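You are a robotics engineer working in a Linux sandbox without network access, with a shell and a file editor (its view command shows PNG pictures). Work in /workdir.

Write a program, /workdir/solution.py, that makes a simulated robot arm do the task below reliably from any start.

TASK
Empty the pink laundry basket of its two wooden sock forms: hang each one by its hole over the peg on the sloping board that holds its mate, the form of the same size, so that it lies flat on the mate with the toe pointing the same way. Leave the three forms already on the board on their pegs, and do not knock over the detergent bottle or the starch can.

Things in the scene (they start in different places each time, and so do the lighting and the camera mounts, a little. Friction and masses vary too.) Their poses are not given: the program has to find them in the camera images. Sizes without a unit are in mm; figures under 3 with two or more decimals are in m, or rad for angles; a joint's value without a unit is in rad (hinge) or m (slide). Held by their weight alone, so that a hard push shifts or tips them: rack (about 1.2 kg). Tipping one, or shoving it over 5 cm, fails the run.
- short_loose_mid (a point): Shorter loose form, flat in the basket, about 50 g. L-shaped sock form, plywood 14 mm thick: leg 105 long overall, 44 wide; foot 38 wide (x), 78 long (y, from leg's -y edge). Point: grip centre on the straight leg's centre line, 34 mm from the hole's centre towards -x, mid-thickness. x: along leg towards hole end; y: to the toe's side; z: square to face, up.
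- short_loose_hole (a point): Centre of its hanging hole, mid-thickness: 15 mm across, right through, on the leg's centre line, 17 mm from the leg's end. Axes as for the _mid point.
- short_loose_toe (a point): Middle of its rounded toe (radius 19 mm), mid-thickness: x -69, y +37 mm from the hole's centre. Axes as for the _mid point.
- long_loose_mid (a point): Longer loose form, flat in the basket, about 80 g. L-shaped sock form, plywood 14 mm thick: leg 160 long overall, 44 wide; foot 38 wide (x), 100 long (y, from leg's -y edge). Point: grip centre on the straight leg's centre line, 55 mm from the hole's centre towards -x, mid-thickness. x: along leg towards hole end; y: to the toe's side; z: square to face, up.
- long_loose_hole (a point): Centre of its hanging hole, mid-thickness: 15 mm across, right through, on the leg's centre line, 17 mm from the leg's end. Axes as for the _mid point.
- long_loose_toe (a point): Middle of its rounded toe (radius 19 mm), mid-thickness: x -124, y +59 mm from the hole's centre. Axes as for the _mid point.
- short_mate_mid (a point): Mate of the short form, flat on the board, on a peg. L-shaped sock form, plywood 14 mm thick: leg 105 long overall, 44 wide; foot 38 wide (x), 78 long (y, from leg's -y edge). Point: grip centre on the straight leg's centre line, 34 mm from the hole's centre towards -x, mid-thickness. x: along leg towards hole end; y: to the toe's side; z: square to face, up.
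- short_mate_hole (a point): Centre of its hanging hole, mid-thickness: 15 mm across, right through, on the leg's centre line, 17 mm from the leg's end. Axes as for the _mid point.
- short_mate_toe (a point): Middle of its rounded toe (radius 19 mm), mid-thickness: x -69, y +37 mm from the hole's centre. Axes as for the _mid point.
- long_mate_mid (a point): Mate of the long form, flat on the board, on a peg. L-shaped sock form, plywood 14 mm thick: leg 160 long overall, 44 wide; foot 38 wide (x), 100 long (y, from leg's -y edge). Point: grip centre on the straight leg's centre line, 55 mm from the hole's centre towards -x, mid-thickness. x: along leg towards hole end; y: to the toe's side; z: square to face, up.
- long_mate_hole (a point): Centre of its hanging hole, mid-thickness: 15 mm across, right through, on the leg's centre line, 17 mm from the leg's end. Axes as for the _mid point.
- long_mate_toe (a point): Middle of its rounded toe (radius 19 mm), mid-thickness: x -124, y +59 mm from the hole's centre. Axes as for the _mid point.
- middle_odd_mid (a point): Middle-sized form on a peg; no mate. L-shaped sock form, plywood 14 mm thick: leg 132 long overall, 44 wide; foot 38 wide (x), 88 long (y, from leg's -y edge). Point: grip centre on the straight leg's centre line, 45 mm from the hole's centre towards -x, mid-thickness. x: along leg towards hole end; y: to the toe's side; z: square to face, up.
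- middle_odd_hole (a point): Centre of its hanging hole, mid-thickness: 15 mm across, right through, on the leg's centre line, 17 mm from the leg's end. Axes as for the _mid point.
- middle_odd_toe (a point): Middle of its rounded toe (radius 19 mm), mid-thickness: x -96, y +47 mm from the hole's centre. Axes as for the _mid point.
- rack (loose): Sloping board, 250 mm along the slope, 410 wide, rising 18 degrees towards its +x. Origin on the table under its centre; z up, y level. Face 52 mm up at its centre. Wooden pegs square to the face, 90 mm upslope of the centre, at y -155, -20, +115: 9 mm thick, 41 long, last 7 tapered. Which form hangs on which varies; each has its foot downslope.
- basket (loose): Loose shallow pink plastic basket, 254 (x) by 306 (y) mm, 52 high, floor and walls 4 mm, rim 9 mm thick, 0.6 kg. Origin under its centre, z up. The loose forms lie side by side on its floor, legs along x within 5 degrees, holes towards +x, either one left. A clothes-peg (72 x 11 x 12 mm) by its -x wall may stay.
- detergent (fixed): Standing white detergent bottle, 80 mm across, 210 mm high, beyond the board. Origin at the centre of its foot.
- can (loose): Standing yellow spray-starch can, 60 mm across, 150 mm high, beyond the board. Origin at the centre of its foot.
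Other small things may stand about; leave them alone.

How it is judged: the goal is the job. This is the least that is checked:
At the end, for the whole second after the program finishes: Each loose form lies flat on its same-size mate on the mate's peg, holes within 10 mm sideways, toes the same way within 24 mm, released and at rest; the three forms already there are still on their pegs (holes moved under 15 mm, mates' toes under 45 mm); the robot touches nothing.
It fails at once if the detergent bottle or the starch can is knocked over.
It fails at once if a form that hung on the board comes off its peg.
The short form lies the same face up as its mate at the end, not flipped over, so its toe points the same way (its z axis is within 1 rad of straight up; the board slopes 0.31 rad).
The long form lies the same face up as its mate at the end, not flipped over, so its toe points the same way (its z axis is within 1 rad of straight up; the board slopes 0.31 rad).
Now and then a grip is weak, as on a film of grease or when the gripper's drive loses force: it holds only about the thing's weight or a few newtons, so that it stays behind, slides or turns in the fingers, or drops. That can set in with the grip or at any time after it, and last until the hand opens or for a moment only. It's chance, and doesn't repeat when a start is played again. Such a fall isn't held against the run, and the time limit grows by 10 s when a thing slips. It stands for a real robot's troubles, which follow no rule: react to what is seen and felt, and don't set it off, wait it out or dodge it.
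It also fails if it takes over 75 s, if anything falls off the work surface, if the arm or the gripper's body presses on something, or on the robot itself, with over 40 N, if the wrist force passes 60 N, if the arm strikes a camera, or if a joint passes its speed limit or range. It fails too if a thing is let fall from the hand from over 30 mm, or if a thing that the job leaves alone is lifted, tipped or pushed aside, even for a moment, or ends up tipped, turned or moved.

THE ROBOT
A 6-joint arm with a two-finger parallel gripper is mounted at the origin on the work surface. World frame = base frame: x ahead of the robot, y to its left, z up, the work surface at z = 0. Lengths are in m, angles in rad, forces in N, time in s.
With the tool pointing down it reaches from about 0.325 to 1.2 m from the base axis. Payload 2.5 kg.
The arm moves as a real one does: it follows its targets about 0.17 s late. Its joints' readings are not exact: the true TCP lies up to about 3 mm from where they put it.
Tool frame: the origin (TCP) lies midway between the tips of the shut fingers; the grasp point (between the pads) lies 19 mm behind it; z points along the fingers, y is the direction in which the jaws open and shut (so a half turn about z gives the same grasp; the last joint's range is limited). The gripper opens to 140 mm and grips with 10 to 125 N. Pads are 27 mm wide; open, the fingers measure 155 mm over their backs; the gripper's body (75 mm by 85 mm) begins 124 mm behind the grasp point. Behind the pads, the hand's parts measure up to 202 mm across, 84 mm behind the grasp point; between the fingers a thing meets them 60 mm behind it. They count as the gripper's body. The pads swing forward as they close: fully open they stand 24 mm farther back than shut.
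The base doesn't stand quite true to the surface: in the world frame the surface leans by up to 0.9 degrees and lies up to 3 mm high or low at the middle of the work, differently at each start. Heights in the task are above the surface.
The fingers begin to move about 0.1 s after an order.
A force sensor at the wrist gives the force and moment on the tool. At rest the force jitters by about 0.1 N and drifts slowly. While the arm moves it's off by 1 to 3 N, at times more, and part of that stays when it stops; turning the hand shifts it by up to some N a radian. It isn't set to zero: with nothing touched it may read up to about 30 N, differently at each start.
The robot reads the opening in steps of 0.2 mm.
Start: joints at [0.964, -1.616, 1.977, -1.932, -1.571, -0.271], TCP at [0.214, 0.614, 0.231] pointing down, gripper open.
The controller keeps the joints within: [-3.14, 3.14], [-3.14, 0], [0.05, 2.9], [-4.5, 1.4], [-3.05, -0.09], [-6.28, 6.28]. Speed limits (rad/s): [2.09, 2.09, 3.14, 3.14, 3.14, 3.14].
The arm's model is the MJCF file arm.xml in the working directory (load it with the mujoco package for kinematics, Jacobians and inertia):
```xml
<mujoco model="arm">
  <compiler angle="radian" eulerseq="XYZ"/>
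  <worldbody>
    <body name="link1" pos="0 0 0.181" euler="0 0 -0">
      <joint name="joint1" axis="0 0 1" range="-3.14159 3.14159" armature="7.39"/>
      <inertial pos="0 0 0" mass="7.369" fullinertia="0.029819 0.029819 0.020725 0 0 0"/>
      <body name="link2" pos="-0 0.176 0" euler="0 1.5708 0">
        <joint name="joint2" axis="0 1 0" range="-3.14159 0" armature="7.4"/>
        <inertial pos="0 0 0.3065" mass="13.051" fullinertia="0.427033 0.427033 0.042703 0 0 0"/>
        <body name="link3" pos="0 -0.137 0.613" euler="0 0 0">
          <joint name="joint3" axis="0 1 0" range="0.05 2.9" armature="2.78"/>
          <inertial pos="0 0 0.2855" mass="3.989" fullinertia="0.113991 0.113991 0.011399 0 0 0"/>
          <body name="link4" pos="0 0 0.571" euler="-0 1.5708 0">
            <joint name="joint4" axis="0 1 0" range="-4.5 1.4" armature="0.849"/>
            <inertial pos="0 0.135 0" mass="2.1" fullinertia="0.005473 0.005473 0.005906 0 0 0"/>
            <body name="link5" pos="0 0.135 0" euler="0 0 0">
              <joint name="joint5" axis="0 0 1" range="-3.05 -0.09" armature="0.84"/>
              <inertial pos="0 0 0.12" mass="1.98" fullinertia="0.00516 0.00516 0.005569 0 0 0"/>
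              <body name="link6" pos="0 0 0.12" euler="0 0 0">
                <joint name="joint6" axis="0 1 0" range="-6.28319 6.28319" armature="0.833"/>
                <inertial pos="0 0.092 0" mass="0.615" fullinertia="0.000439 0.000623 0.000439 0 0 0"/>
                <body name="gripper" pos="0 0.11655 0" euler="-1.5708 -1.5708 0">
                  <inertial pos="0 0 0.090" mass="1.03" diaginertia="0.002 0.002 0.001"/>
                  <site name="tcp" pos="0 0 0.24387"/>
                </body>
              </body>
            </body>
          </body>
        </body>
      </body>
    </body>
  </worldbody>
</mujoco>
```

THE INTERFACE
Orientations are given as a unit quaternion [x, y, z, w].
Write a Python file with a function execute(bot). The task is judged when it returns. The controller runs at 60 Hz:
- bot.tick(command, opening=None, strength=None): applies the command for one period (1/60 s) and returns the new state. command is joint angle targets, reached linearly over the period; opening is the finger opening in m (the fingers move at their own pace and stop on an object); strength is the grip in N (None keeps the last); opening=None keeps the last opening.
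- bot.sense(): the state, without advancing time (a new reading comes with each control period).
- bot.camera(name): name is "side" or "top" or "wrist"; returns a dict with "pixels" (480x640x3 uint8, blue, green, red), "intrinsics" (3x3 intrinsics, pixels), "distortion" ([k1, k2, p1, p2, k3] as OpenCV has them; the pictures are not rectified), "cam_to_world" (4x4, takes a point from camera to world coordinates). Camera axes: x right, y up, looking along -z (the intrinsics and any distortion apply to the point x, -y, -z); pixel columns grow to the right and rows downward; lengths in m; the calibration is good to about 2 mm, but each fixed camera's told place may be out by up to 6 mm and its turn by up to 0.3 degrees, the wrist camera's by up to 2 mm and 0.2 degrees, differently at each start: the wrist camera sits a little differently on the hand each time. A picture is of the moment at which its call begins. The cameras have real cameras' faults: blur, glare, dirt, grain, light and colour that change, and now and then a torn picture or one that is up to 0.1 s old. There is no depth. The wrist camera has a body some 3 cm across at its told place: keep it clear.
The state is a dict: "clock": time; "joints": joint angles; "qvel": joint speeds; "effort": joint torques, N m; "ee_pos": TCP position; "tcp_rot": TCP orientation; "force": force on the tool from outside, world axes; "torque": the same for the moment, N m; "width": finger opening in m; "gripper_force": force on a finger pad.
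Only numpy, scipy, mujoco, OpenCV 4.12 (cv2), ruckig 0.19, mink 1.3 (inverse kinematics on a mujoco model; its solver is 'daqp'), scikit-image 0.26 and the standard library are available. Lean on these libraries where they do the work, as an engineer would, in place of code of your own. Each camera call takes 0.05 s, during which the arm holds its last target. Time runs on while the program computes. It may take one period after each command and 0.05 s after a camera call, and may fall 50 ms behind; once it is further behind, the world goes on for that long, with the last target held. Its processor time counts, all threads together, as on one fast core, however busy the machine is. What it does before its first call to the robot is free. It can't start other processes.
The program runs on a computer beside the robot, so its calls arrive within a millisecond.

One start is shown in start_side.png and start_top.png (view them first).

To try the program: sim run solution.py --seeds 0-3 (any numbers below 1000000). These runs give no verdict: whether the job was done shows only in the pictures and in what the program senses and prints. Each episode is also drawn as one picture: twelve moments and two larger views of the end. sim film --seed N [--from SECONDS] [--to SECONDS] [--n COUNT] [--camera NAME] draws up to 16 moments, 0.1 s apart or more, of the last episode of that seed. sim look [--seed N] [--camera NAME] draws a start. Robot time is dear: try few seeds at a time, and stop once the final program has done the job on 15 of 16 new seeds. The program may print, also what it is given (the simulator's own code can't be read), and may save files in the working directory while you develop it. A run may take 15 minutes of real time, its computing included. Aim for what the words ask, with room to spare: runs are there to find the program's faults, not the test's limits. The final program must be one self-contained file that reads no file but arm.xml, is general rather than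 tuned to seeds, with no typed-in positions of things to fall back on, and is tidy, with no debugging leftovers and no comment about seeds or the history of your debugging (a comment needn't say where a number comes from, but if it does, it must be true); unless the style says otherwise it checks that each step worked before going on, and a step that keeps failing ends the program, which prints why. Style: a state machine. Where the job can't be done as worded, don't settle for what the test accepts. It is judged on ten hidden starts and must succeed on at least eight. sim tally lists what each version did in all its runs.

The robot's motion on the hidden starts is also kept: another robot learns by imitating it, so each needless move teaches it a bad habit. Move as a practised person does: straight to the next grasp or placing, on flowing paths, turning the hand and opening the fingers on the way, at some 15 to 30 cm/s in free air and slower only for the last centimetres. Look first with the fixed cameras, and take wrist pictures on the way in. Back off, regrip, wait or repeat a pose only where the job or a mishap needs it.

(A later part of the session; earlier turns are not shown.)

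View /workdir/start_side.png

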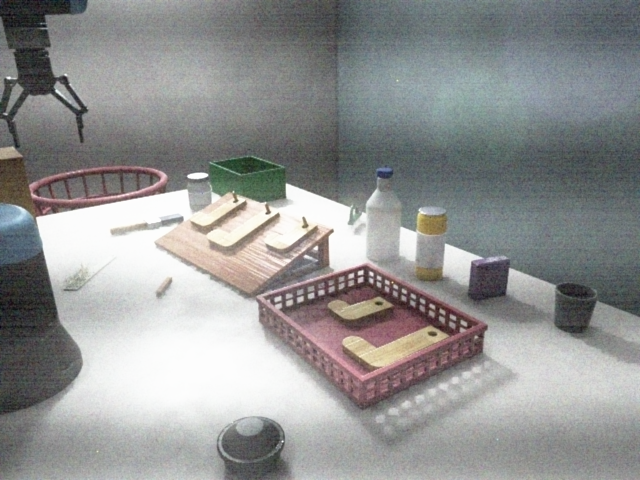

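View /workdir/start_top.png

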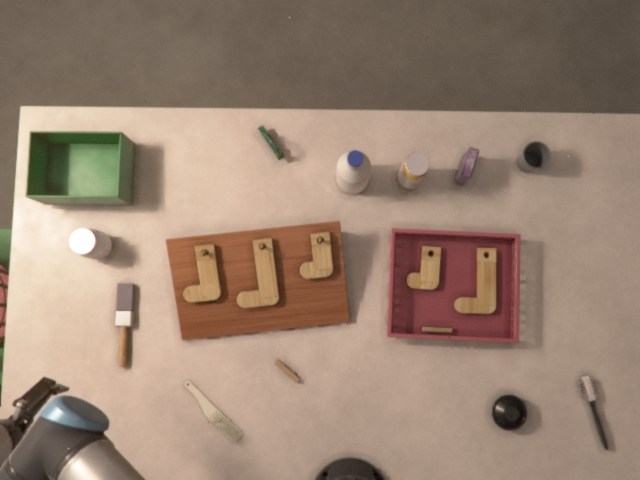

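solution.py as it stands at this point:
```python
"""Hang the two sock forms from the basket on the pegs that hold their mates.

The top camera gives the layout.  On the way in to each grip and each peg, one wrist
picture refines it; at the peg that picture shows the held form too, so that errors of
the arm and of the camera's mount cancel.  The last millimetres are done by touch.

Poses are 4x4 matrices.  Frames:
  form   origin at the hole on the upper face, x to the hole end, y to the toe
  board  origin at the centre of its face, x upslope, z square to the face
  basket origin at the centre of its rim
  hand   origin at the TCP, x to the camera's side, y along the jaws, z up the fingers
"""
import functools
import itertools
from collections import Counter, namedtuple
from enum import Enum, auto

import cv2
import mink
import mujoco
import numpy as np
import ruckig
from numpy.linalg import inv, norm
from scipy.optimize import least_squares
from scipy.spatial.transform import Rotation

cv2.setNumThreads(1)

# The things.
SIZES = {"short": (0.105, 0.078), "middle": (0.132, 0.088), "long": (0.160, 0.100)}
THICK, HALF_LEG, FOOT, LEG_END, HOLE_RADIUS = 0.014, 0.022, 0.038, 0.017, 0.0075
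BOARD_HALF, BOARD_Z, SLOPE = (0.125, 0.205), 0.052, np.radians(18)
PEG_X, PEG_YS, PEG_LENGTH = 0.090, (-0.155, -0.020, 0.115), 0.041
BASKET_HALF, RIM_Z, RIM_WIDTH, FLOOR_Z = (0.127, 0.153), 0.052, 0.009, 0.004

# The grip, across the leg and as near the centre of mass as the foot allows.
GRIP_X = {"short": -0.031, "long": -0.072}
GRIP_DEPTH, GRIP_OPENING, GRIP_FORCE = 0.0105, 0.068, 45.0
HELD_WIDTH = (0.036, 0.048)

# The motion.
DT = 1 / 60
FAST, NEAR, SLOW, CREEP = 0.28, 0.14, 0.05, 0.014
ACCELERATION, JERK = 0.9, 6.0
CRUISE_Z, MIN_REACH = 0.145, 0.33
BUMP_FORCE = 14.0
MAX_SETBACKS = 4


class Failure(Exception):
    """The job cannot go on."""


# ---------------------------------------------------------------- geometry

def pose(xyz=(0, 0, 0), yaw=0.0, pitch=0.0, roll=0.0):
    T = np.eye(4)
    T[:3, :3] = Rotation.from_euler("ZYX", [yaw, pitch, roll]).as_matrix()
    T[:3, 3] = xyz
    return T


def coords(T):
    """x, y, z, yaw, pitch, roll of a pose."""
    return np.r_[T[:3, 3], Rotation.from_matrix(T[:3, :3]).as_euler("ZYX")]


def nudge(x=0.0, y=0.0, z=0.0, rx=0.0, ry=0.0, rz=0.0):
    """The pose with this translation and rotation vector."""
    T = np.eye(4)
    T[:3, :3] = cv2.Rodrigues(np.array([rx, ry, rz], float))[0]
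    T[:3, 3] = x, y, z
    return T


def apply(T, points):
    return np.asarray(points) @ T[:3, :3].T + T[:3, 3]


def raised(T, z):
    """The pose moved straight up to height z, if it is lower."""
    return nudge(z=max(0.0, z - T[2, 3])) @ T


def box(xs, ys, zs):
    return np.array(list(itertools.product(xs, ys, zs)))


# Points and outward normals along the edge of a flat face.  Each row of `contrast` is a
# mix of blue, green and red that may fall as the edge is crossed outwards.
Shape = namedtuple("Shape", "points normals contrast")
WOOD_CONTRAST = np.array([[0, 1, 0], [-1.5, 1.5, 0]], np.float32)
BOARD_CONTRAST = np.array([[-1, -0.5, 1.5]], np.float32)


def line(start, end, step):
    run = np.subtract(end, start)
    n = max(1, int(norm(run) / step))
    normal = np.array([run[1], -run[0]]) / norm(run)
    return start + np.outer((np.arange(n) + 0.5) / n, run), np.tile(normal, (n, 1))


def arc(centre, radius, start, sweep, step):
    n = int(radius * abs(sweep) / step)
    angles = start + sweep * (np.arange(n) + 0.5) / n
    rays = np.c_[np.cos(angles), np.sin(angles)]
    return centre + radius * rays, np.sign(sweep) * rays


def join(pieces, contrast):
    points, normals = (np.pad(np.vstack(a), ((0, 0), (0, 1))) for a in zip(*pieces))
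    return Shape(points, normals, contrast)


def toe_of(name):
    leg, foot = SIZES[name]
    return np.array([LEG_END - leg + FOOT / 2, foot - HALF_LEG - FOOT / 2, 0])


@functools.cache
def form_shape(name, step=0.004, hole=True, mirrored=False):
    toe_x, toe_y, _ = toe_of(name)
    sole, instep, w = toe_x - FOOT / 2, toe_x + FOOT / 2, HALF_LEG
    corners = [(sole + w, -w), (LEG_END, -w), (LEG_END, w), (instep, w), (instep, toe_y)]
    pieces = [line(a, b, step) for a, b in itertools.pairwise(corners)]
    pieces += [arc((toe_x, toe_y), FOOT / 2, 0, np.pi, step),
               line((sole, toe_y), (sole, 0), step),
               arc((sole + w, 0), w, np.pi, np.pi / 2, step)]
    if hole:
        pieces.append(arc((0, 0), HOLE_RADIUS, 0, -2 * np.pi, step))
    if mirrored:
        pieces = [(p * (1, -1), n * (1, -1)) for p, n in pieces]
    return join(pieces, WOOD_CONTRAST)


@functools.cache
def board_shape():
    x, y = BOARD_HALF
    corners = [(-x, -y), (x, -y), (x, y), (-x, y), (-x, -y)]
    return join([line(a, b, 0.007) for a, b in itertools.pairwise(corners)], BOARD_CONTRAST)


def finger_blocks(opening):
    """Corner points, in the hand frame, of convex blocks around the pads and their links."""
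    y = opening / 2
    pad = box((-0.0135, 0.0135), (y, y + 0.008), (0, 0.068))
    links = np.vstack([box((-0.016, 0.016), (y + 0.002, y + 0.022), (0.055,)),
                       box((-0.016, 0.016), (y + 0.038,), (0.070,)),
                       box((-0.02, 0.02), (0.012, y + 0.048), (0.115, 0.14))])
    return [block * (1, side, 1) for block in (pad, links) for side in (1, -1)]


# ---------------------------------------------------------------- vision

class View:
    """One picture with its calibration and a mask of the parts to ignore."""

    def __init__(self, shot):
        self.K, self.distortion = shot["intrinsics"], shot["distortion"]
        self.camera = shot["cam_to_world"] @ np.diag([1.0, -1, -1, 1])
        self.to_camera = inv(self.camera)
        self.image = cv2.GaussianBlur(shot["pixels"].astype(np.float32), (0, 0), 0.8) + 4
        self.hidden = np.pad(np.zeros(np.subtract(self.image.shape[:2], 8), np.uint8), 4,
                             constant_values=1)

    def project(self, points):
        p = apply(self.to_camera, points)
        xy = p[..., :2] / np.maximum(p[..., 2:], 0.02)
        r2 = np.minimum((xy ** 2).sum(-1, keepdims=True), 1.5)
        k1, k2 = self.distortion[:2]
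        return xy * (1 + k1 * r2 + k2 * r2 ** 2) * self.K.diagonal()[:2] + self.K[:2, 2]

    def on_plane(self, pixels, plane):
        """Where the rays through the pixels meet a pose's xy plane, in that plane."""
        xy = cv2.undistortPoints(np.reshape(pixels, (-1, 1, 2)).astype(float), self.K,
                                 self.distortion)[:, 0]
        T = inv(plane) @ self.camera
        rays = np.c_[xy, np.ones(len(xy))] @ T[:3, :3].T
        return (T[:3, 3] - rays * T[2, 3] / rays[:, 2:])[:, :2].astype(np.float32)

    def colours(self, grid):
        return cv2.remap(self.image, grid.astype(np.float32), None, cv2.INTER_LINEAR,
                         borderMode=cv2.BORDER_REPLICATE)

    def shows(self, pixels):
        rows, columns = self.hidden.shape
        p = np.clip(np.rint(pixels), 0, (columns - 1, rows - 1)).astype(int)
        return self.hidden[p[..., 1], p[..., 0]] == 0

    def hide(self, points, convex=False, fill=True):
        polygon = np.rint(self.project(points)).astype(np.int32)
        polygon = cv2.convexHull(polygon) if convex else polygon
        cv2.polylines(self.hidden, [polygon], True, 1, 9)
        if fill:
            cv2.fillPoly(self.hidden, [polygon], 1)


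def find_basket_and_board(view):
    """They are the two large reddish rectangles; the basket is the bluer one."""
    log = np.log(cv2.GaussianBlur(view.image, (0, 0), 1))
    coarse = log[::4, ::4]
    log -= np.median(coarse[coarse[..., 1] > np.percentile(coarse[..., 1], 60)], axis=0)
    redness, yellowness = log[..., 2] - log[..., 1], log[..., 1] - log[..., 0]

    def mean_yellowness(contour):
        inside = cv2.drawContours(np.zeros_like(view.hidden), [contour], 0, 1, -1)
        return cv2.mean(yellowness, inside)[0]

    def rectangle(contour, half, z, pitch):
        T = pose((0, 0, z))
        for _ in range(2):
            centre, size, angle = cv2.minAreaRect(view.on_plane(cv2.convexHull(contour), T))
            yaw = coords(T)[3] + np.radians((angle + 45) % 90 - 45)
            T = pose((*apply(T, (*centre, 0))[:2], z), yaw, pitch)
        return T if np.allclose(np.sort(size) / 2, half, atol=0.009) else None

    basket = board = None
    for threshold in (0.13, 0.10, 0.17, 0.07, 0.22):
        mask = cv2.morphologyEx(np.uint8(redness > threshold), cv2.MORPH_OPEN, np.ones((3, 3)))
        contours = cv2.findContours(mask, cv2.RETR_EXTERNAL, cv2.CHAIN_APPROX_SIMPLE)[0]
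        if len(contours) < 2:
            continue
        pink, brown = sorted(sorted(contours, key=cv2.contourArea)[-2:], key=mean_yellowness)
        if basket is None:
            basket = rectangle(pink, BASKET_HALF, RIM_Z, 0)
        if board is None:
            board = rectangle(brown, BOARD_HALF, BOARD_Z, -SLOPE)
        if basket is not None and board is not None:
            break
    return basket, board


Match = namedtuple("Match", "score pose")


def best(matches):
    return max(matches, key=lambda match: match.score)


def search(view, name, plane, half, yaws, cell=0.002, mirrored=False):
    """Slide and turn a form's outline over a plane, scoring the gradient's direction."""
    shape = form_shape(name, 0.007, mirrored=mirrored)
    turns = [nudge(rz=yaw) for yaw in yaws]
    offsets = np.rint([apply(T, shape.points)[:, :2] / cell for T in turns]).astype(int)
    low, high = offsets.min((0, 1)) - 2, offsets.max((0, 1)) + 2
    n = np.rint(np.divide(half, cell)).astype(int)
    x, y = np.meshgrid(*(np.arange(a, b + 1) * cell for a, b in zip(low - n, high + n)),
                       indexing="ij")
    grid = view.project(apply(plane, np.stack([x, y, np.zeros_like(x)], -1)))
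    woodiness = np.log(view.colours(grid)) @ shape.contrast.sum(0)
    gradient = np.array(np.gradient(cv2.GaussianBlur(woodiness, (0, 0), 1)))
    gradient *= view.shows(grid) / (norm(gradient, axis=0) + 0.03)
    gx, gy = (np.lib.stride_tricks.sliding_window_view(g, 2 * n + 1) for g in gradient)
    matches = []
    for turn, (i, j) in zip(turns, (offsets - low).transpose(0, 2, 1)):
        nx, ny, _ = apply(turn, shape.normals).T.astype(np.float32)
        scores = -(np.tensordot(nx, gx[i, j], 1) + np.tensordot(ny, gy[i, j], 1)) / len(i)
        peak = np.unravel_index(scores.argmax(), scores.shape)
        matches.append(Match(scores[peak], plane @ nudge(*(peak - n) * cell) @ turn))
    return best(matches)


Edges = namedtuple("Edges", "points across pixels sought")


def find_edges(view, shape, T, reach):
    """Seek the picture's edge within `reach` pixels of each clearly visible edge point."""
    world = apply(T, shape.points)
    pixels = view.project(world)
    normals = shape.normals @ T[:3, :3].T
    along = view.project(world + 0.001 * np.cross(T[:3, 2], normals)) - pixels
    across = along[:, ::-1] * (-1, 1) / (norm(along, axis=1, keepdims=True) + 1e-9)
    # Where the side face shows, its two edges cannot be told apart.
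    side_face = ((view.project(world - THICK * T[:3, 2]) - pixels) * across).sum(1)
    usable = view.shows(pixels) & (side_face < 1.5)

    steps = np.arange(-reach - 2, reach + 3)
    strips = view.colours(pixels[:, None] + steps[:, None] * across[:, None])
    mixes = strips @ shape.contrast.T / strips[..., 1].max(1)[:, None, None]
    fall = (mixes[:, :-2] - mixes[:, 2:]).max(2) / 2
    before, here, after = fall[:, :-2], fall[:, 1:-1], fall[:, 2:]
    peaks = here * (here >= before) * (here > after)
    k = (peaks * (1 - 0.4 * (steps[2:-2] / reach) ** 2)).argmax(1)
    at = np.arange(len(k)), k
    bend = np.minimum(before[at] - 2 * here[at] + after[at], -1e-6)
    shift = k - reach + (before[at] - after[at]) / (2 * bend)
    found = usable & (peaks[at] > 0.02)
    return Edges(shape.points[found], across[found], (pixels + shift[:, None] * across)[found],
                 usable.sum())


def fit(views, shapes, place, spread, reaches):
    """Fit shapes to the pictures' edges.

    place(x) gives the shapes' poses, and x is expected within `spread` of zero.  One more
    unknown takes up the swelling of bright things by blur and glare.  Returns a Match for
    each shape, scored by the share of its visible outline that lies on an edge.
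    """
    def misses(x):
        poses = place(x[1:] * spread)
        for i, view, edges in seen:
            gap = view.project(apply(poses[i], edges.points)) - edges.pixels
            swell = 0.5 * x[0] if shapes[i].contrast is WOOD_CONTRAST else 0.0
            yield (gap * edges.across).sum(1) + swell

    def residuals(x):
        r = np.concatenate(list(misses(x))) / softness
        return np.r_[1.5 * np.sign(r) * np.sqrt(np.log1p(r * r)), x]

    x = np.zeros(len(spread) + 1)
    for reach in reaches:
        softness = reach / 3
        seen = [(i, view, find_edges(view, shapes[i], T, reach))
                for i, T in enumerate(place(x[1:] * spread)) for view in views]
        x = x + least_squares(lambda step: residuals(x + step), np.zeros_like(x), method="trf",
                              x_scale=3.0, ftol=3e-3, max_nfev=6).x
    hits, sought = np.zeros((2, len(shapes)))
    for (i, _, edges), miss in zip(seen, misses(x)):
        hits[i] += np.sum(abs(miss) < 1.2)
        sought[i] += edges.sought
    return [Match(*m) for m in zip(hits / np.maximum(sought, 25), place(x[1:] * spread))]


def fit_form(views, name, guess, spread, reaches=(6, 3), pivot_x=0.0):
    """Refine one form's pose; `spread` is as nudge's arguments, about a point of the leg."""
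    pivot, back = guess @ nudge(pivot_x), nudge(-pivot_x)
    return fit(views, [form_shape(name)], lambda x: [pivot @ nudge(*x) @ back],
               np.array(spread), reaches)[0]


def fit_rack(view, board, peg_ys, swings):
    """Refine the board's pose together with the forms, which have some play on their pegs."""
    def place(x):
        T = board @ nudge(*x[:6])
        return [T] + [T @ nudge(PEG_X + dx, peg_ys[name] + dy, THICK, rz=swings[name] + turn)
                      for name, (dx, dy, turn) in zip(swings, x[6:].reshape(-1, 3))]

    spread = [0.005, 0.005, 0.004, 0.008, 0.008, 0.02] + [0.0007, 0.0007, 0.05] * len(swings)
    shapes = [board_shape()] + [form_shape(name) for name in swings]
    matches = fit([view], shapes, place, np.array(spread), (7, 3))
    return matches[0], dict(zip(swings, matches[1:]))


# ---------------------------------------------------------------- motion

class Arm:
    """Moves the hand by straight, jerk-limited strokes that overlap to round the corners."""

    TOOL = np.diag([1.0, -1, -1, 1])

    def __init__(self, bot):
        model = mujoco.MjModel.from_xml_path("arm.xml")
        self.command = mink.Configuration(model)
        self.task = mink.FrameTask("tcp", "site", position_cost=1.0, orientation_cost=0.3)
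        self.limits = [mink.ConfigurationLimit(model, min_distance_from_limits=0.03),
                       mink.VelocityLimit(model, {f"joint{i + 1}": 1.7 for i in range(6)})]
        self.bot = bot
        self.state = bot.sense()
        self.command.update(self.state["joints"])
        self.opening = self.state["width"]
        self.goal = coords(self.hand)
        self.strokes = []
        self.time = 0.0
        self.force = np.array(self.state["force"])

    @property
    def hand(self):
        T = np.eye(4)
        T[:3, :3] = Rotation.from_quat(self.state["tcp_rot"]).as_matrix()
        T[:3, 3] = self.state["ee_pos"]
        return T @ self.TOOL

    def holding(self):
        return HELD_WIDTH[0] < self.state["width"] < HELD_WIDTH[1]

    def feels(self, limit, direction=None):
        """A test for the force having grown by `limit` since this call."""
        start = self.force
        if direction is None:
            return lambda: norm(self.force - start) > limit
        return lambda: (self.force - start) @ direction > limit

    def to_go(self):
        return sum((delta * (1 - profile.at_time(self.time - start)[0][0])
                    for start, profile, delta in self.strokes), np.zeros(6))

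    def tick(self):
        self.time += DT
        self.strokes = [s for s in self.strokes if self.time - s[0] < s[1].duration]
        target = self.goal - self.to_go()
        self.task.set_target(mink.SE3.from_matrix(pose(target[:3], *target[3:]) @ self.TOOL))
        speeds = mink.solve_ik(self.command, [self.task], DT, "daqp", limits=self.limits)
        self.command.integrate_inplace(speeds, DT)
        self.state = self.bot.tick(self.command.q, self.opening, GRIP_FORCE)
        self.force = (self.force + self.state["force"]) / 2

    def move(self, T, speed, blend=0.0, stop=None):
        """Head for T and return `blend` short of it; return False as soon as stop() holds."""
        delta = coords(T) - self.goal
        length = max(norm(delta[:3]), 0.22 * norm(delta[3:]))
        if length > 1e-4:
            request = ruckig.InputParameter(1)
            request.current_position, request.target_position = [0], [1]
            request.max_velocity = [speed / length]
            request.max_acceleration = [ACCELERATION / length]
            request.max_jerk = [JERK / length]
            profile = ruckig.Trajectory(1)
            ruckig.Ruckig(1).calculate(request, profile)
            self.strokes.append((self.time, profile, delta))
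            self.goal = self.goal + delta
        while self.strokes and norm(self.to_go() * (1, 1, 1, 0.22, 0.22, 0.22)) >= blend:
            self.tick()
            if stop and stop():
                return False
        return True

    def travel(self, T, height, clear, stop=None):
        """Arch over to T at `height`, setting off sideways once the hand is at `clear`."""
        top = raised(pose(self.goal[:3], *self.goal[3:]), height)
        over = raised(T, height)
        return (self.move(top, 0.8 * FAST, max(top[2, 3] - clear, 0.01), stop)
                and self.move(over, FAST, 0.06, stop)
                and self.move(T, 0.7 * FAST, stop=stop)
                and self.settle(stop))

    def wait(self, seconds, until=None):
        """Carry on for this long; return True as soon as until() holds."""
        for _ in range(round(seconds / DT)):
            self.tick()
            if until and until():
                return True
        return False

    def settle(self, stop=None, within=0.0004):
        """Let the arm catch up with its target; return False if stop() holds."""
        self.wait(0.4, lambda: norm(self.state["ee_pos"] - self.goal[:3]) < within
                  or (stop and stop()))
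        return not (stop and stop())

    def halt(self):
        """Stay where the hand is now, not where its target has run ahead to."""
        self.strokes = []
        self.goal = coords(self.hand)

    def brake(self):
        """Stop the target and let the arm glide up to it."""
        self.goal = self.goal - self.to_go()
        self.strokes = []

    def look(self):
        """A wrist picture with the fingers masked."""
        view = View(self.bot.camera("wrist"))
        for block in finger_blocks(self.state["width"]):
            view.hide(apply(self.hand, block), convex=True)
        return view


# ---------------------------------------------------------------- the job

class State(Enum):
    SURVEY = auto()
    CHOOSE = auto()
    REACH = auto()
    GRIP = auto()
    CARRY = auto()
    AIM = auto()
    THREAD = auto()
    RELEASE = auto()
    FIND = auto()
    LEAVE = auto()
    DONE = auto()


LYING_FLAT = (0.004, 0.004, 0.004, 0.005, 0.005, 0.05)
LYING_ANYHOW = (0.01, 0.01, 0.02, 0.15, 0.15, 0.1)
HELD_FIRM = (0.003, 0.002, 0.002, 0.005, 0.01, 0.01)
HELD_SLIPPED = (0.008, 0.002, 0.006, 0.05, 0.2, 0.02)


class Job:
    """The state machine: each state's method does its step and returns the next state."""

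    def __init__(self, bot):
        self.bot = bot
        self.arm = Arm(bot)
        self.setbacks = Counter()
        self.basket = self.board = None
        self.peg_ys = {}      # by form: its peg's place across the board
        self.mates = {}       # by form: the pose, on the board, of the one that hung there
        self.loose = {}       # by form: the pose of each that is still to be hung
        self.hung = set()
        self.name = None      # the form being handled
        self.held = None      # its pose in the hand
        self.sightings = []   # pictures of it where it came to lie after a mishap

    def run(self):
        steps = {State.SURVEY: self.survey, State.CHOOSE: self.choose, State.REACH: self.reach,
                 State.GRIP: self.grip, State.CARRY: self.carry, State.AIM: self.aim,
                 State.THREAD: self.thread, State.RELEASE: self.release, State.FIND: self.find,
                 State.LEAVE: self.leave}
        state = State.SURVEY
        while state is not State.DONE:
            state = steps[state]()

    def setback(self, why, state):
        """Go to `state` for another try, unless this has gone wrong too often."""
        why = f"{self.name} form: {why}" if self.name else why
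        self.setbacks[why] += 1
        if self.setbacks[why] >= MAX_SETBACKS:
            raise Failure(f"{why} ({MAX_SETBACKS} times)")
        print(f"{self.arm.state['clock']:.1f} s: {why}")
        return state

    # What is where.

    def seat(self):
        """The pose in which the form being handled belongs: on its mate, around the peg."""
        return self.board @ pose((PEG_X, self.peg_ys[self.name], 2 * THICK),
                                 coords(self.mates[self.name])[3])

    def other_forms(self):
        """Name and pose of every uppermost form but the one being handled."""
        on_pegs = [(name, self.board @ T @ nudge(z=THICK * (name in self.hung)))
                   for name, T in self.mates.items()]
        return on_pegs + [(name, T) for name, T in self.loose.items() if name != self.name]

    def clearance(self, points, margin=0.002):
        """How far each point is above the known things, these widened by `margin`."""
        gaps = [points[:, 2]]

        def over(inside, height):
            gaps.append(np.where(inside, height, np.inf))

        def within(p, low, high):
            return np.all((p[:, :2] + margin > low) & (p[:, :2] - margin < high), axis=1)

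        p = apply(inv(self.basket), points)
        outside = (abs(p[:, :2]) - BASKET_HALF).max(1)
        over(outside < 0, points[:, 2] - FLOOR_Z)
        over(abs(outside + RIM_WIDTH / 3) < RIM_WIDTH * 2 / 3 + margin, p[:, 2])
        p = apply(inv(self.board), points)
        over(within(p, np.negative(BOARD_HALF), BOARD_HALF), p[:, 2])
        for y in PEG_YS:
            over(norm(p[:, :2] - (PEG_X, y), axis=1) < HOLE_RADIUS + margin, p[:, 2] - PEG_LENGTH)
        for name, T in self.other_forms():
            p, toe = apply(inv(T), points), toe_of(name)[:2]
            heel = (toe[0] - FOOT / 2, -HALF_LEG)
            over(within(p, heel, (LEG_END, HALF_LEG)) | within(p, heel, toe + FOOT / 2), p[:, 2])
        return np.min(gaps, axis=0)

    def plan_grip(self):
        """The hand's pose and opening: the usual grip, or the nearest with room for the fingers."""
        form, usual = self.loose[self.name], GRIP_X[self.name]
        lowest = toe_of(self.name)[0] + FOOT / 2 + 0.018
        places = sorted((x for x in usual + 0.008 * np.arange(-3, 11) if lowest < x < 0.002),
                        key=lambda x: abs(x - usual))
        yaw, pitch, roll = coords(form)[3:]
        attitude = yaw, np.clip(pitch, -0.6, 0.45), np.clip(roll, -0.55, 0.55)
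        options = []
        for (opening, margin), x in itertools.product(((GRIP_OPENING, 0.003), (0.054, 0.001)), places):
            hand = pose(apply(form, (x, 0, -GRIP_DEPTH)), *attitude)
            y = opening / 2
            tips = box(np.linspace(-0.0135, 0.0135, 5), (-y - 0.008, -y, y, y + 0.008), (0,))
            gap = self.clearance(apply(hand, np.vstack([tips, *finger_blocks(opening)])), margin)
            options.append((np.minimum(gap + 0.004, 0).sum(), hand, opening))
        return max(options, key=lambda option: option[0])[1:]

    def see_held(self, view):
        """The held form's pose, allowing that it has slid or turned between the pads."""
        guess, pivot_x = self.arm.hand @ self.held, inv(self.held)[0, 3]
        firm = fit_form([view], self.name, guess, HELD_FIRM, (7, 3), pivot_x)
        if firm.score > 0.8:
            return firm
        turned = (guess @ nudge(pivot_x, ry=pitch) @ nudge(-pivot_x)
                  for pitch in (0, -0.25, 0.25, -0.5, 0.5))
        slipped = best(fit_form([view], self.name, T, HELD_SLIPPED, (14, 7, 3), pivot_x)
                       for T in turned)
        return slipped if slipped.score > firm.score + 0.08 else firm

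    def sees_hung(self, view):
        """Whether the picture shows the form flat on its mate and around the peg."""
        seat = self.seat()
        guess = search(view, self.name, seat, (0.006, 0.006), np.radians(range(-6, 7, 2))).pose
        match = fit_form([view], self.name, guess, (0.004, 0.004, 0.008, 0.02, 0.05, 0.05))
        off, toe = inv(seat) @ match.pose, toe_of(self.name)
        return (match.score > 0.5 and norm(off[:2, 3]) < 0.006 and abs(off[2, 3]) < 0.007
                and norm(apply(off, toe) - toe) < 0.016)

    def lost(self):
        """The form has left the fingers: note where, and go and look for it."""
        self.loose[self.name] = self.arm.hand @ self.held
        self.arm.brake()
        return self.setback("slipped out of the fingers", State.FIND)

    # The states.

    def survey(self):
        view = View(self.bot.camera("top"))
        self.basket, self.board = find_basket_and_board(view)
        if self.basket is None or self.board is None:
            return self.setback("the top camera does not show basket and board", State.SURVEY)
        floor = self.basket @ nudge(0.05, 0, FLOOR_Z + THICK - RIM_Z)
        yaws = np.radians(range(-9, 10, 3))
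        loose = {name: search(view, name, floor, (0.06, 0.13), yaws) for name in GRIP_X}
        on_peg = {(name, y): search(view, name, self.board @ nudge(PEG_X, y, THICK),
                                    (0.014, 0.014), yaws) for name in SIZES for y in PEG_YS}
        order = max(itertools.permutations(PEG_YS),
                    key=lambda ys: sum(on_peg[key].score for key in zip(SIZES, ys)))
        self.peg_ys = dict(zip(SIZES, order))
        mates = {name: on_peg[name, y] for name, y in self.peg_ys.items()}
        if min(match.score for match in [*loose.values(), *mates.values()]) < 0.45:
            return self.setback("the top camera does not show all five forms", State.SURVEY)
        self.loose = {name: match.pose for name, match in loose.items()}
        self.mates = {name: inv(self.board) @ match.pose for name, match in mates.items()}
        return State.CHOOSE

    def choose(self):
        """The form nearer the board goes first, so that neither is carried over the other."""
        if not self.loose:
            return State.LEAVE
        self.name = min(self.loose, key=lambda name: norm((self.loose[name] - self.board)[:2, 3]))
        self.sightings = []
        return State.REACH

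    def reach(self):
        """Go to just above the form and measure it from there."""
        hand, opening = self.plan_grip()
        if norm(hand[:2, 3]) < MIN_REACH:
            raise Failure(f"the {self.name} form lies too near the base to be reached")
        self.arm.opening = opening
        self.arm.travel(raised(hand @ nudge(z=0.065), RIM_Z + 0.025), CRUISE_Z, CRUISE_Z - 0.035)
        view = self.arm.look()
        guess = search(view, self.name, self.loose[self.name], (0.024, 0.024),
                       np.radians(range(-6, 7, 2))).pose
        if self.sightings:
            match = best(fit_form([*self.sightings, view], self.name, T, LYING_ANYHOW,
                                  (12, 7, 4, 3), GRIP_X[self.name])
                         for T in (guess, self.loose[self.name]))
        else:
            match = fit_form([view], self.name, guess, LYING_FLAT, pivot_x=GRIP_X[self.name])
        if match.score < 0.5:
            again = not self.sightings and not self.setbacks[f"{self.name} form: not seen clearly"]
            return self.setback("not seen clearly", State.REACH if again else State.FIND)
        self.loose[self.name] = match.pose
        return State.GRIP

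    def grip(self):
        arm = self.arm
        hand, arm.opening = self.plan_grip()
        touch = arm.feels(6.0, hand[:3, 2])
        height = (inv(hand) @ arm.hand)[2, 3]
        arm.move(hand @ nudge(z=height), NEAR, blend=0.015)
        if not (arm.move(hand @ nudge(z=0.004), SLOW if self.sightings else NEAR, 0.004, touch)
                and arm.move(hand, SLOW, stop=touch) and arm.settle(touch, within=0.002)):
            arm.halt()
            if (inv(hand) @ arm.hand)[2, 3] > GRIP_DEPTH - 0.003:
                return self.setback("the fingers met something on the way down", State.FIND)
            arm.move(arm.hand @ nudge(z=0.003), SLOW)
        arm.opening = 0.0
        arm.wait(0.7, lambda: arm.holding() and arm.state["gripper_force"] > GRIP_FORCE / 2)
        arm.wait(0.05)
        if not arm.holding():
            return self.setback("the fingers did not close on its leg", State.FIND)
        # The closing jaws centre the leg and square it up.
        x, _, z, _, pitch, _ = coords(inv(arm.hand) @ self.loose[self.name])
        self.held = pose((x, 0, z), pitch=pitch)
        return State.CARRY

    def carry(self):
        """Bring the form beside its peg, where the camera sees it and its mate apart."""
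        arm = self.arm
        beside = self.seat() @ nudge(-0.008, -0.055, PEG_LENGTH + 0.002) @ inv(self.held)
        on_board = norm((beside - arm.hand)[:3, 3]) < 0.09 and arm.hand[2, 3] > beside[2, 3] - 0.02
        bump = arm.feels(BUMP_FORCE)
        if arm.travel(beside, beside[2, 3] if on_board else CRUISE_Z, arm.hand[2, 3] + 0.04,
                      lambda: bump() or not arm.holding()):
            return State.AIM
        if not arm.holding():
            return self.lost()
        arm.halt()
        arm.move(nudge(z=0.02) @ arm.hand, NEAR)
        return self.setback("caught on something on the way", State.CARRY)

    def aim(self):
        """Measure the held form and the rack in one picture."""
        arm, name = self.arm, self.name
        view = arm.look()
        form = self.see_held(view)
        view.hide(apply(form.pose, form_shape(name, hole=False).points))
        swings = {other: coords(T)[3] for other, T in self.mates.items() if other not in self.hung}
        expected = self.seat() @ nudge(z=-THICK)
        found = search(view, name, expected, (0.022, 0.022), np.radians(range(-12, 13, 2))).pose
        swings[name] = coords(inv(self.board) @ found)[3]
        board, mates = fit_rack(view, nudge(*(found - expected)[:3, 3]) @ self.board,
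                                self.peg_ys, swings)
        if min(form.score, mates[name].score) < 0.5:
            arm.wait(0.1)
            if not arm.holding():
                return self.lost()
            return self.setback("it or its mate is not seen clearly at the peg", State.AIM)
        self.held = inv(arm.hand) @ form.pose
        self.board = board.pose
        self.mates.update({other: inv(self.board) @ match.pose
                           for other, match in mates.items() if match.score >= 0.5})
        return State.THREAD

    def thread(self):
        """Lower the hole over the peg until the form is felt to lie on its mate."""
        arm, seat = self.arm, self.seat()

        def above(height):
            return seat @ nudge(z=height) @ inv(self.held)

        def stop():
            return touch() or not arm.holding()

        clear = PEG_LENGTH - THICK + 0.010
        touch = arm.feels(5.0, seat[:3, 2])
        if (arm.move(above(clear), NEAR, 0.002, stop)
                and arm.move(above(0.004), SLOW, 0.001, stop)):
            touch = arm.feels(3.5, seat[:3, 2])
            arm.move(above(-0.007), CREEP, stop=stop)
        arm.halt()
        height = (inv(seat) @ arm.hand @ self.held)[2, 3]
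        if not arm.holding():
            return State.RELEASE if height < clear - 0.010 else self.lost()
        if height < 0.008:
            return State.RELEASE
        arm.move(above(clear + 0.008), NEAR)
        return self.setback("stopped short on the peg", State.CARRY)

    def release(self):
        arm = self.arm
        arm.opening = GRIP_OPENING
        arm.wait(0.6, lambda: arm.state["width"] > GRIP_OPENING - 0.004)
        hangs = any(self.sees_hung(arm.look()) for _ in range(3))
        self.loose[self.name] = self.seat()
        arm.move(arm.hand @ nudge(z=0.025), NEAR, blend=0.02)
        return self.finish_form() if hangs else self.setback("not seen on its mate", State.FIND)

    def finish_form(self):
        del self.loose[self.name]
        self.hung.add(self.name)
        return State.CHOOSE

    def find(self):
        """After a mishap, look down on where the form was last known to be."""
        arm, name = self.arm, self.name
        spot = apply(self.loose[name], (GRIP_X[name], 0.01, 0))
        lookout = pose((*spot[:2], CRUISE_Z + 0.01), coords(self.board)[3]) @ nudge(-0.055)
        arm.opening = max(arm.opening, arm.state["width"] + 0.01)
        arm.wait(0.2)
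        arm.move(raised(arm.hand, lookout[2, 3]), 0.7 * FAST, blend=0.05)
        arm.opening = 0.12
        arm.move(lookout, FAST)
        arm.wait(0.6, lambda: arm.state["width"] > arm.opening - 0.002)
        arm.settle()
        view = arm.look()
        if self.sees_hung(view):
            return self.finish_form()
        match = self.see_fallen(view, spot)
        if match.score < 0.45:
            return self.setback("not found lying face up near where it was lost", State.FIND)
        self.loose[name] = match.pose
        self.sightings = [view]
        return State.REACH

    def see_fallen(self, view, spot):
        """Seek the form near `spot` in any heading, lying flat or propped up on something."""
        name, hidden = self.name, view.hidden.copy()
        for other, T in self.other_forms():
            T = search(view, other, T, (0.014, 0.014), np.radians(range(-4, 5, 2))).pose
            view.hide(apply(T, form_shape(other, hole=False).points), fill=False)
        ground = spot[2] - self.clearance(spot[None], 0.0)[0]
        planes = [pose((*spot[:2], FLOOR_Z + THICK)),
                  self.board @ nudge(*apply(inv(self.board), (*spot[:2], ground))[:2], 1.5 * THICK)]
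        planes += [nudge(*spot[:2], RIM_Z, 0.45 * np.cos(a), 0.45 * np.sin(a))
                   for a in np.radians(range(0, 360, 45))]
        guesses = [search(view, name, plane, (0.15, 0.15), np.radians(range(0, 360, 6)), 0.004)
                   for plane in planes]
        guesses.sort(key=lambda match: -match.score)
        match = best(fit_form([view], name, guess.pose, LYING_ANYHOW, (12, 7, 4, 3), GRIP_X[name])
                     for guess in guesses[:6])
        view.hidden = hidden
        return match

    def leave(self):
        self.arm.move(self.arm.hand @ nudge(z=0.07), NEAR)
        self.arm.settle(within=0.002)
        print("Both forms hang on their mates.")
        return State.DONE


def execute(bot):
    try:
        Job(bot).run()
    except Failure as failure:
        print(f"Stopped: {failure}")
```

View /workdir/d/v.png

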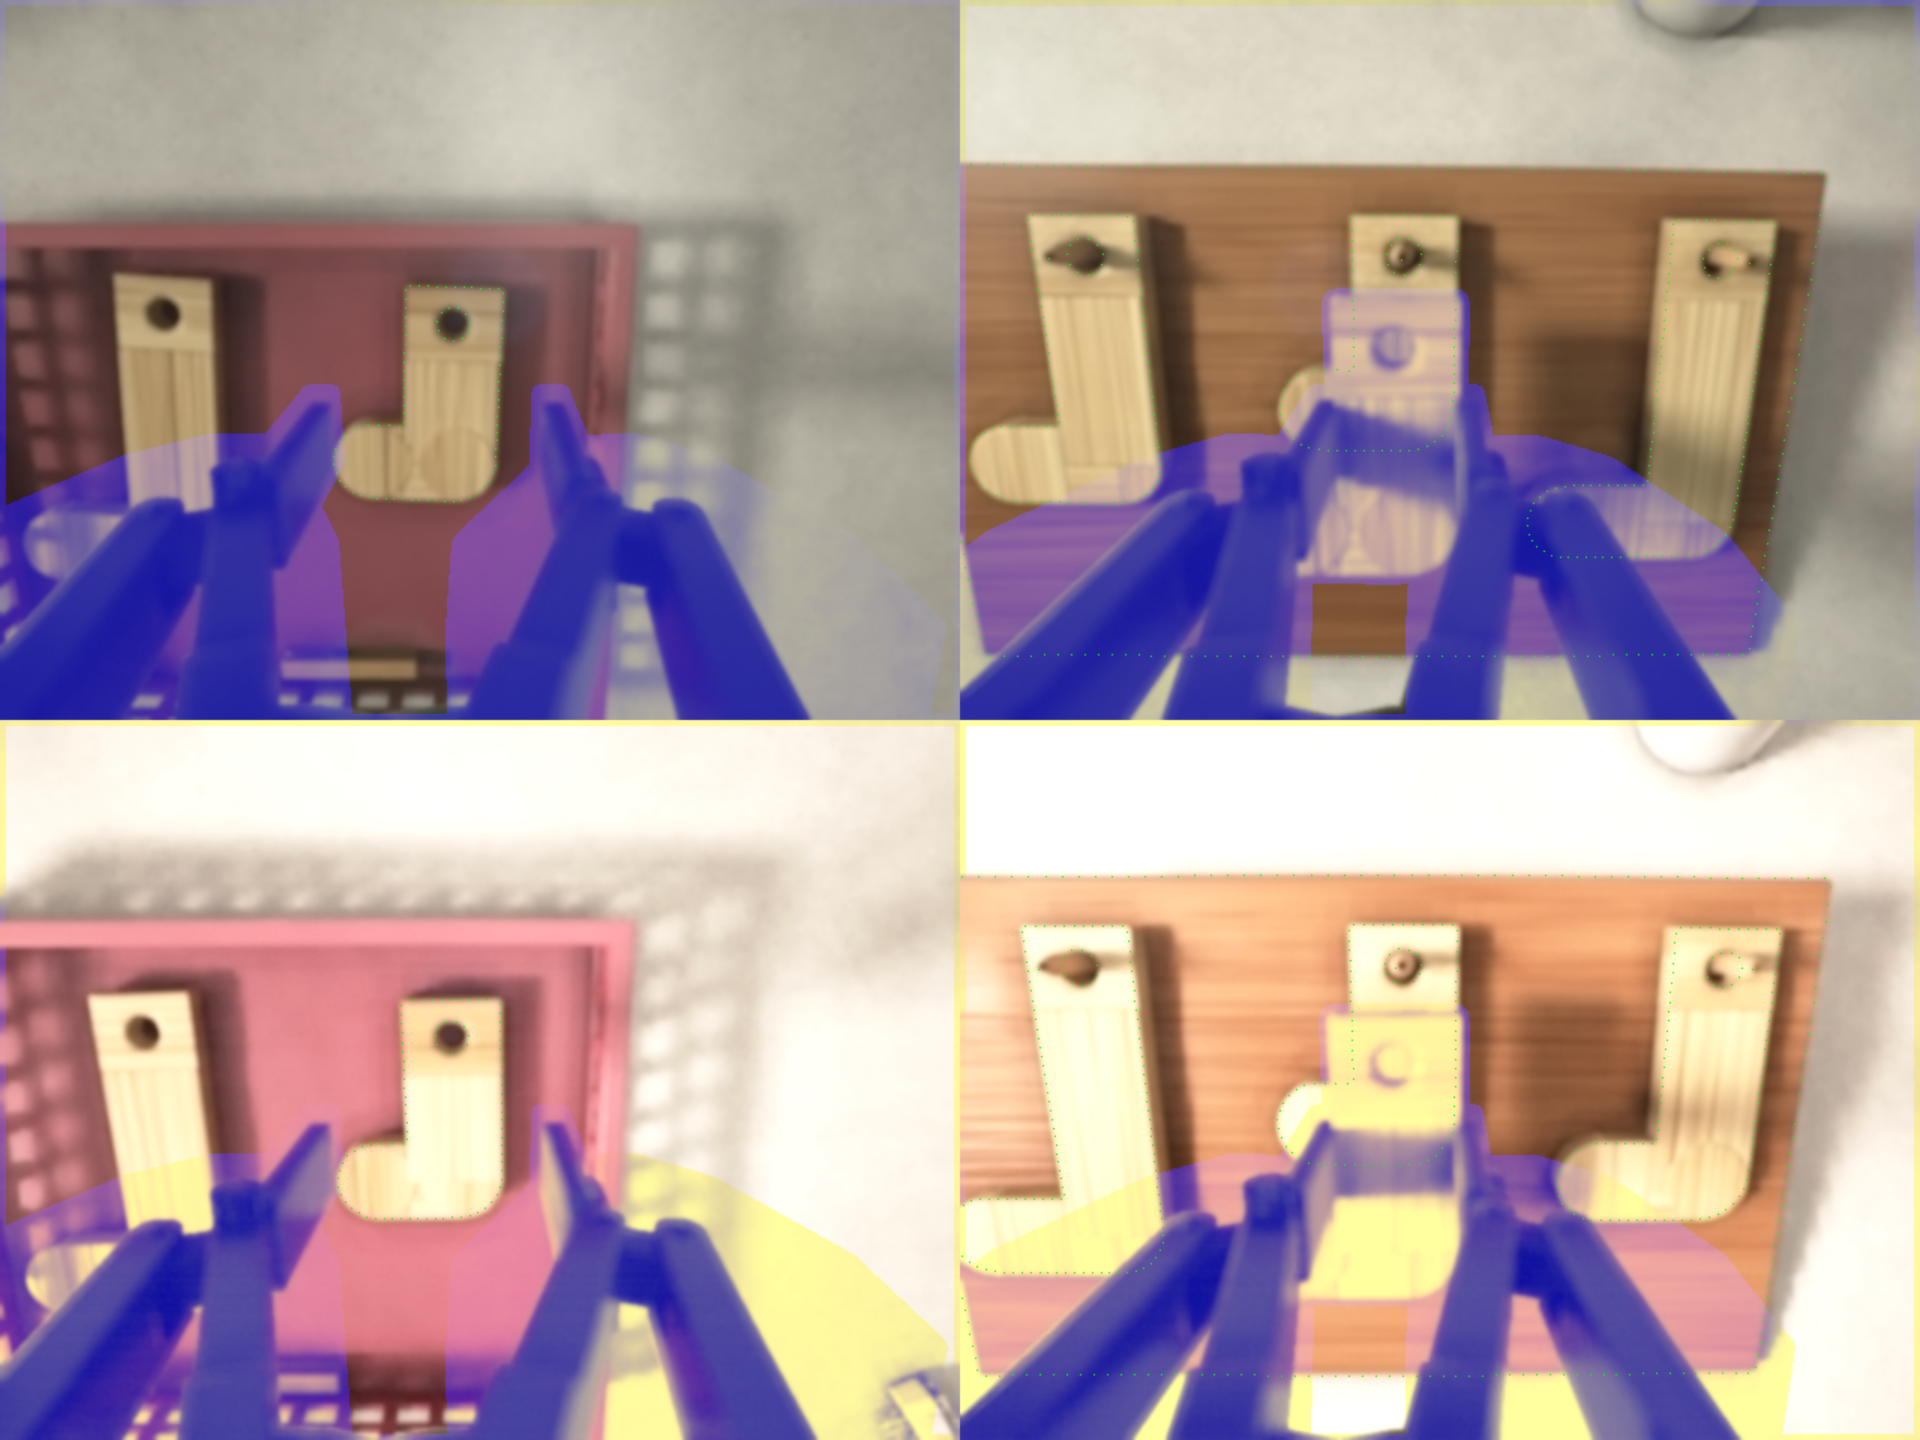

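```bash
cd /workdir; python - <<'E'
s=open('solution.py').read()
def rep(a,b):
    global s
    assert s.count(a)==1,a
    s=s.replace(a,b)
rep('''    links = np.vstack([box((-0.016, 0.016), (y + 0.002, y + 0.022), (0.055,)),
                       box((-0.016, 0.016), (y + 0.038,), (0.070,)),
                       box((-0.02, 0.02), (0.012, y + 0.048), (0.115, 0.14))])
    return [block * (1, side, 1) for block in (pad, links) for side in (1, -1)]''','''    links = np.vstack([box((-0.0135, 0.0135), (y + 0.002, y + 0.016), (0.055,)),
                       box((-0.0135, 0.0135), (y + 0.030,), (0.080,)),
                       box((-0.018, 0.018), (0.012, 0.066), (0.145,))])
    setback = 0.024 * (opening / 0.14) ** 2.4
    return [block * (1, side, 1) + (0, 0, setback) for block in (pad, links) for side in (1, -1)]''')
rep("BASKET_HALF, RIM_Z, RIM_W","HANGING_X = PEG_X - 0.0025  # a hanging form's hole lies downslope of its peg\nBASKET_HALF, RIM_Z, RIM_W")
rep("nudge(PEG_X + dx,","nudge(HANGING_X + dx,")
rep("self.board @ nudge(PEG_X, y, THICK)","self.board @ nudge(HANGING_X, y, THICK)")
rep("self.seat() @ nudge(z=-THICK)","self.seat() @ nudge(HANGING_X - PEG_X, z=-THICK)")
rep("[0.0007, 0.0007, 0.05]","[0.0003, 0.0003, 0.05]")
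open('solution.py','w').write(s)
E
cat > wrap.py <<'E'

import pickle as _p, time as _t
np.set_printoptions(precision=1,suppress=True,linewidth=200)
def _c(T): return coords(T)*[1e3,1e3,1e3,57.3,57.3,57.3]
class _Bot:
    def __init__(s,b): s.b=b; s.log=[]; s.shots=[]; s.tag=''; s.job=None; s.hook=None
    def sense(s): return s.b.sense()
    def tick(s,q,o=None,f=None):
        if s.hook: o,f=s.hook(s,o,f)
        r=s.b.tick(q,o,f); s.log.append((s.tag,r)); return r
    def camera(s,n):
        st=s.b.sense(); c=s.b.camera(n); j=s.job
        s.shots.append((s.tag,n,c,st,dict(name=j.name,held=j.held,board=j.board,basket=j.basket,mates=dict(j.mates),loose=dict(j.loose),hung=set(j.hung),peg_ys=j.peg_ys))); return c
_ff=fit_form; _L=[]
def fit_form(*a,**k):
    m=_ff(*a,**k); _L.append(m); return m
def execute(bot):
    b=_Bot(bot); j=b.job=Job(b)
    if 'hook' in globals(): b.hook=hook
    for n in 'survey choose reach grip carry aim thread release find leave set_down'.split():
        if not hasattr(j,n): continue
        def w(f=getattr(j,n),n=n):
            b.tag=n; _L.clear(); r=f(); x=''
            if n in('reach','find') and j.name in j.loose: x=_c(j.loose[j.name])
            if n in('grip','aim') and j.held is not None: x=f"held {_c(j.held)} F {j.arm.state['gripper_force']:.0f}"
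            if n=='thread': x=_c(inv(j.seat())@j.arm.hand@j.held)
            if n=='release': x=_c(inv(j.seat())@_L[-1].pose)
            if n not in('choose','carry','survey'): print(f"{bot.sense()['clock']:.1f} {n} {j.name}",[round(float(m.score),2) for m in _L],x)
            return r
        setattr(j,n,w)
    try: j.run()
    except Failure as e: print('Stopped',e)
    finally:
        b.tag='end'; b.camera('wrist'); b.camera('side')
        key=int(abs(b.shots[0][2]['cam_to_world'][0,3])*1e6); print('key',key)
        _p.dump(dict(log=b.log,shots=b.shots),open(f'd/r_{key}.pkl','wb'))
E
cat solution.py wrap.py > dev.py; time sim run dev.py --seeds 0-3
```

```text
seed 0: ran (38.9 s, 0.6 s of it while the program computed)
  peaks (forces smoothed over 0.04 s; joint_speed as a share of its limit): {'wrist_N': 14.7, 'joint_speed': 0.4}
  printed:
    4.3 reach long [0.99] [ 594.8 -246.5   21.8  -14.9   -0.2   -0.1]
    5.5 grip long [] held [71.6  0.   9.9  0.   0.   0. ] F 45
    8.6 aim long [0.98] held [71.6 -0.7  7.8 -0.1 -1.2  0. ] F 50
    10.3 thread long [] [-0.  -0.   1.4  0.   0.  -0. ]
    10.8 s: long form: not seen on its mate
    10.8 release long [0.93, 0.93, 0.93] [-0.3 -0.4  8.2 -0.2 -2.2  0.3]
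    12.4 find long [0.99, 0.97, 0.52, 0.45, 0.52, 0.63, 0.22] [625.2 324.1 118.3  -5.8 -19.3   0. ]
    13.4 reach long [0.97, 0.97] [622.3 324.  123.   -6.2 -21.9   0.2]
    15.2 grip long [] held [71.6  0.  10.1  0.   0.   0. ] F 44
    16.6 aim long [0.92] held [71.5 -1.3  5.4 -0.4  0.7  0.1] F 47
    18.2 thread long [] [-0.   0.   5.2  0.   0.   0. ]
    18.7 s: long form: not seen on its mate
    18.7 release long [0.93, 0.93, 0.92] [ 0.1  0.5  8.1  0.2 -2.5  0.4]
    20.3 find long [1.0, 0.97, 0.61, 0.18, 0.32, 0.33, 0.5] [628.2 323.6 120.6  -5.9 -20.2   0.2]
    21.4 reach long [0.97, 0.97] [626.  323.8 122.8  -6.3 -21.9   0.2]
    23.2 grip long [] held [71.6  0.  10.1  0.   0.   0. ] F 44
    24.6 aim long [0.94] held [71.6 -1.2  5.8 -0.3  0.8  0.1] F 45
    26.1 thread long [] [-0.1  0.   6.   0.   0.  -0. ]
    26.6 release long [0.93, 0.93, 0.94] [ 0.1  0.4  7.   0.2 -2.   0. ]
    30.4 reach short [0.98] [ 553.9 -380.1   21.   -15.6   -0.    -0.1]
    31.6 grip short [] held [30.6  0.  10.   0.   0.   0. ] F 45
    34.6 aim short [0.97] held [31.3 -0.8  9.6 -0.1  0.1 -0. ] F 44
    36.3 thread short [] [ 0.  -0.   1.7  0.  -0.  -0. ]
    36.8 release short [1.0] [ 0.7 -0.2  5.  -0.1 -0.5 -1.4]
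    Both forms hang on their mates.
    37.5 leave short [] 
    key 431176
seed 1: ran (21.9 s)
  peaks (forces smoothed over 0.04 s; joint_speed as a share of its limit): {'wrist_N': 11.66, 'joint_speed': 0.35}
  printed:
    4.3 reach long [1.0] [ 570.2 -239.6   21.    -3.6    0.    -0.2]
    5.5 grip long [] held [71.6  0.  10.   0.   0.   0. ] F 46
    8.2 aim long [0.92] held [72.9  0.9 10.1  0.3  0.2 -0.1] F 45
    9.8 thread long [] [-0.1  0.   2.1 -0.   0.   0. ]
    10.3 release long [0.94] [-1.6  0.1  3.2 -0.1 -0.6 -0.7]
    13.7 reach short [0.97] [ 553.9 -369.8   22.9   -5.7   -0.    -0.1]
    14.9 grip short [] held [30.7  0.  10.   0.   0.   0. ] F 45
    17.6 aim short [0.83] held [31.4  0.8  9.2  0.2  0.1 -0.1] F 45
    19.3 thread short [] [-0.1 -0.   1.1 -0.   0.   0. ]
    19.8 release short [0.85] [ 1.4 -0.1  6.3  0.3 -0.3 -1.3]
    Both forms hang on their mates.
    20.5 leave short [] 
    key 431871
seed 2: ran (26.41 s, 0.21 s of it while the program computed)
  peaks (forces smoothed over 0.04 s; joint_speed as a share of its limit): {'wrist_N': 13.09, 'joint_speed': 0.33}
  printed:
    4.3 reach long [1.0] [ 601.3 -229.6   16.3   -9.5   -0.2   -0.1]
    5.5 grip long [] held [71.6  0.  10.   0.   0.   0. ] F 46
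    7.6 aim long [0.98] held [72.3 -0.8  7.9 -0.2  0.7  0. ] F 45
    9.3 thread long [] [-0.  -0.   2.1 -0.   0.  -0. ]
    9.8 release long [0.94, 0.93] [-1.9 -0.5  6.6 -0.  -1.6 -0.3]
    12.6 reach short [1.0] [ 585.4 -362.3   16.1   -7.6   -0.1   -0.2]
    13.9 grip short [] held [30.7  0.  10.   0.   0.   0. ] F 45
    14.3 s: short form: slipped out of the fingers
    16.1 find short [0.0, 1.0, 1.0, 0.96, 1.0, 0.99, 1.0] [ 584.3 -363.7   16.4   -8.4   -0.5   -2.8]
    17.2 reach short [0.97, 0.97] [ 584.4 -363.4   13.9   -8.2    0.2   -1.5]
    19.2 grip short [] held [30.6  0.   9.9  0.   0.   0. ] F 45
    22.2 aim short [0.87] held [32.1 -1.1 10.4 -0.1  0.2  0. ] F 45
    23.8 thread short [] [ 0.  -0.   2.7 -0.   0.  -0. ]
    24.3 release short [0.85] [ 0.5 -0.1  6.4 -0.4 -0.1 -1.2]
    Both forms hang on their mates.
    25.0 leave short [] 
    key 420759
seed 3: ran (22.48 s)
  peaks (forces smoothed over 0.04 s; joint_speed as a share of its limit): {'wrist_N': 14.25, 'joint_speed': 0.32}
  printed:
    4.4 reach short [1.0] [ 604.4 -230.6   16.6  -13.9   -0.    -0. ]
    5.6 grip short [] held [30.6  0.  10.   0.   0.   0. ] F 45
    8.6 aim short [0.97] held [32.  -0.1 10.7 -0.  -0.3 -0.1] F 45
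    10.3 thread short [] [ 0.  -0.1  2.7 -0.  -0.  -0. ]
    10.8 release short [0.87, 0.84] [ 1.3 -0.5  5.6 -0.   0.7 -1.1]
    14.4 reach long [1.0] [ 567.7 -364.5   14.5  -22.    -0.2   -0.1]
    15.7 grip long [] held [71.6  0.  10.   0.   0.   0. ] F 45
    18.2 aim long [0.95] held [72.6 -0.2  9.1 -0.4  0.4  0.1] F 45
    19.9 thread long [] [-0.  -0.   2.4 -0.   0.   0. ]
    20.3 release long [0.92] [-1.7 -0.6  6.2  0.1 -1.1 -0.8]
    Both forms hang on their mates.
    21.1 leave long [] 
    key 415437
seed 0 drawn, picture: /workdir/pics/film_14_0.png
seed 1 drawn, picture: /workdir/pics/film_14_1.png
seed 2 drawn, picture: /workdir/pics/film_14_2.png
seed 3 drawn, picture: /workdir/pics/film_14_3.png
4 run

real	2m34.416s
user	0m0.050s
sys	0m0.008s
```

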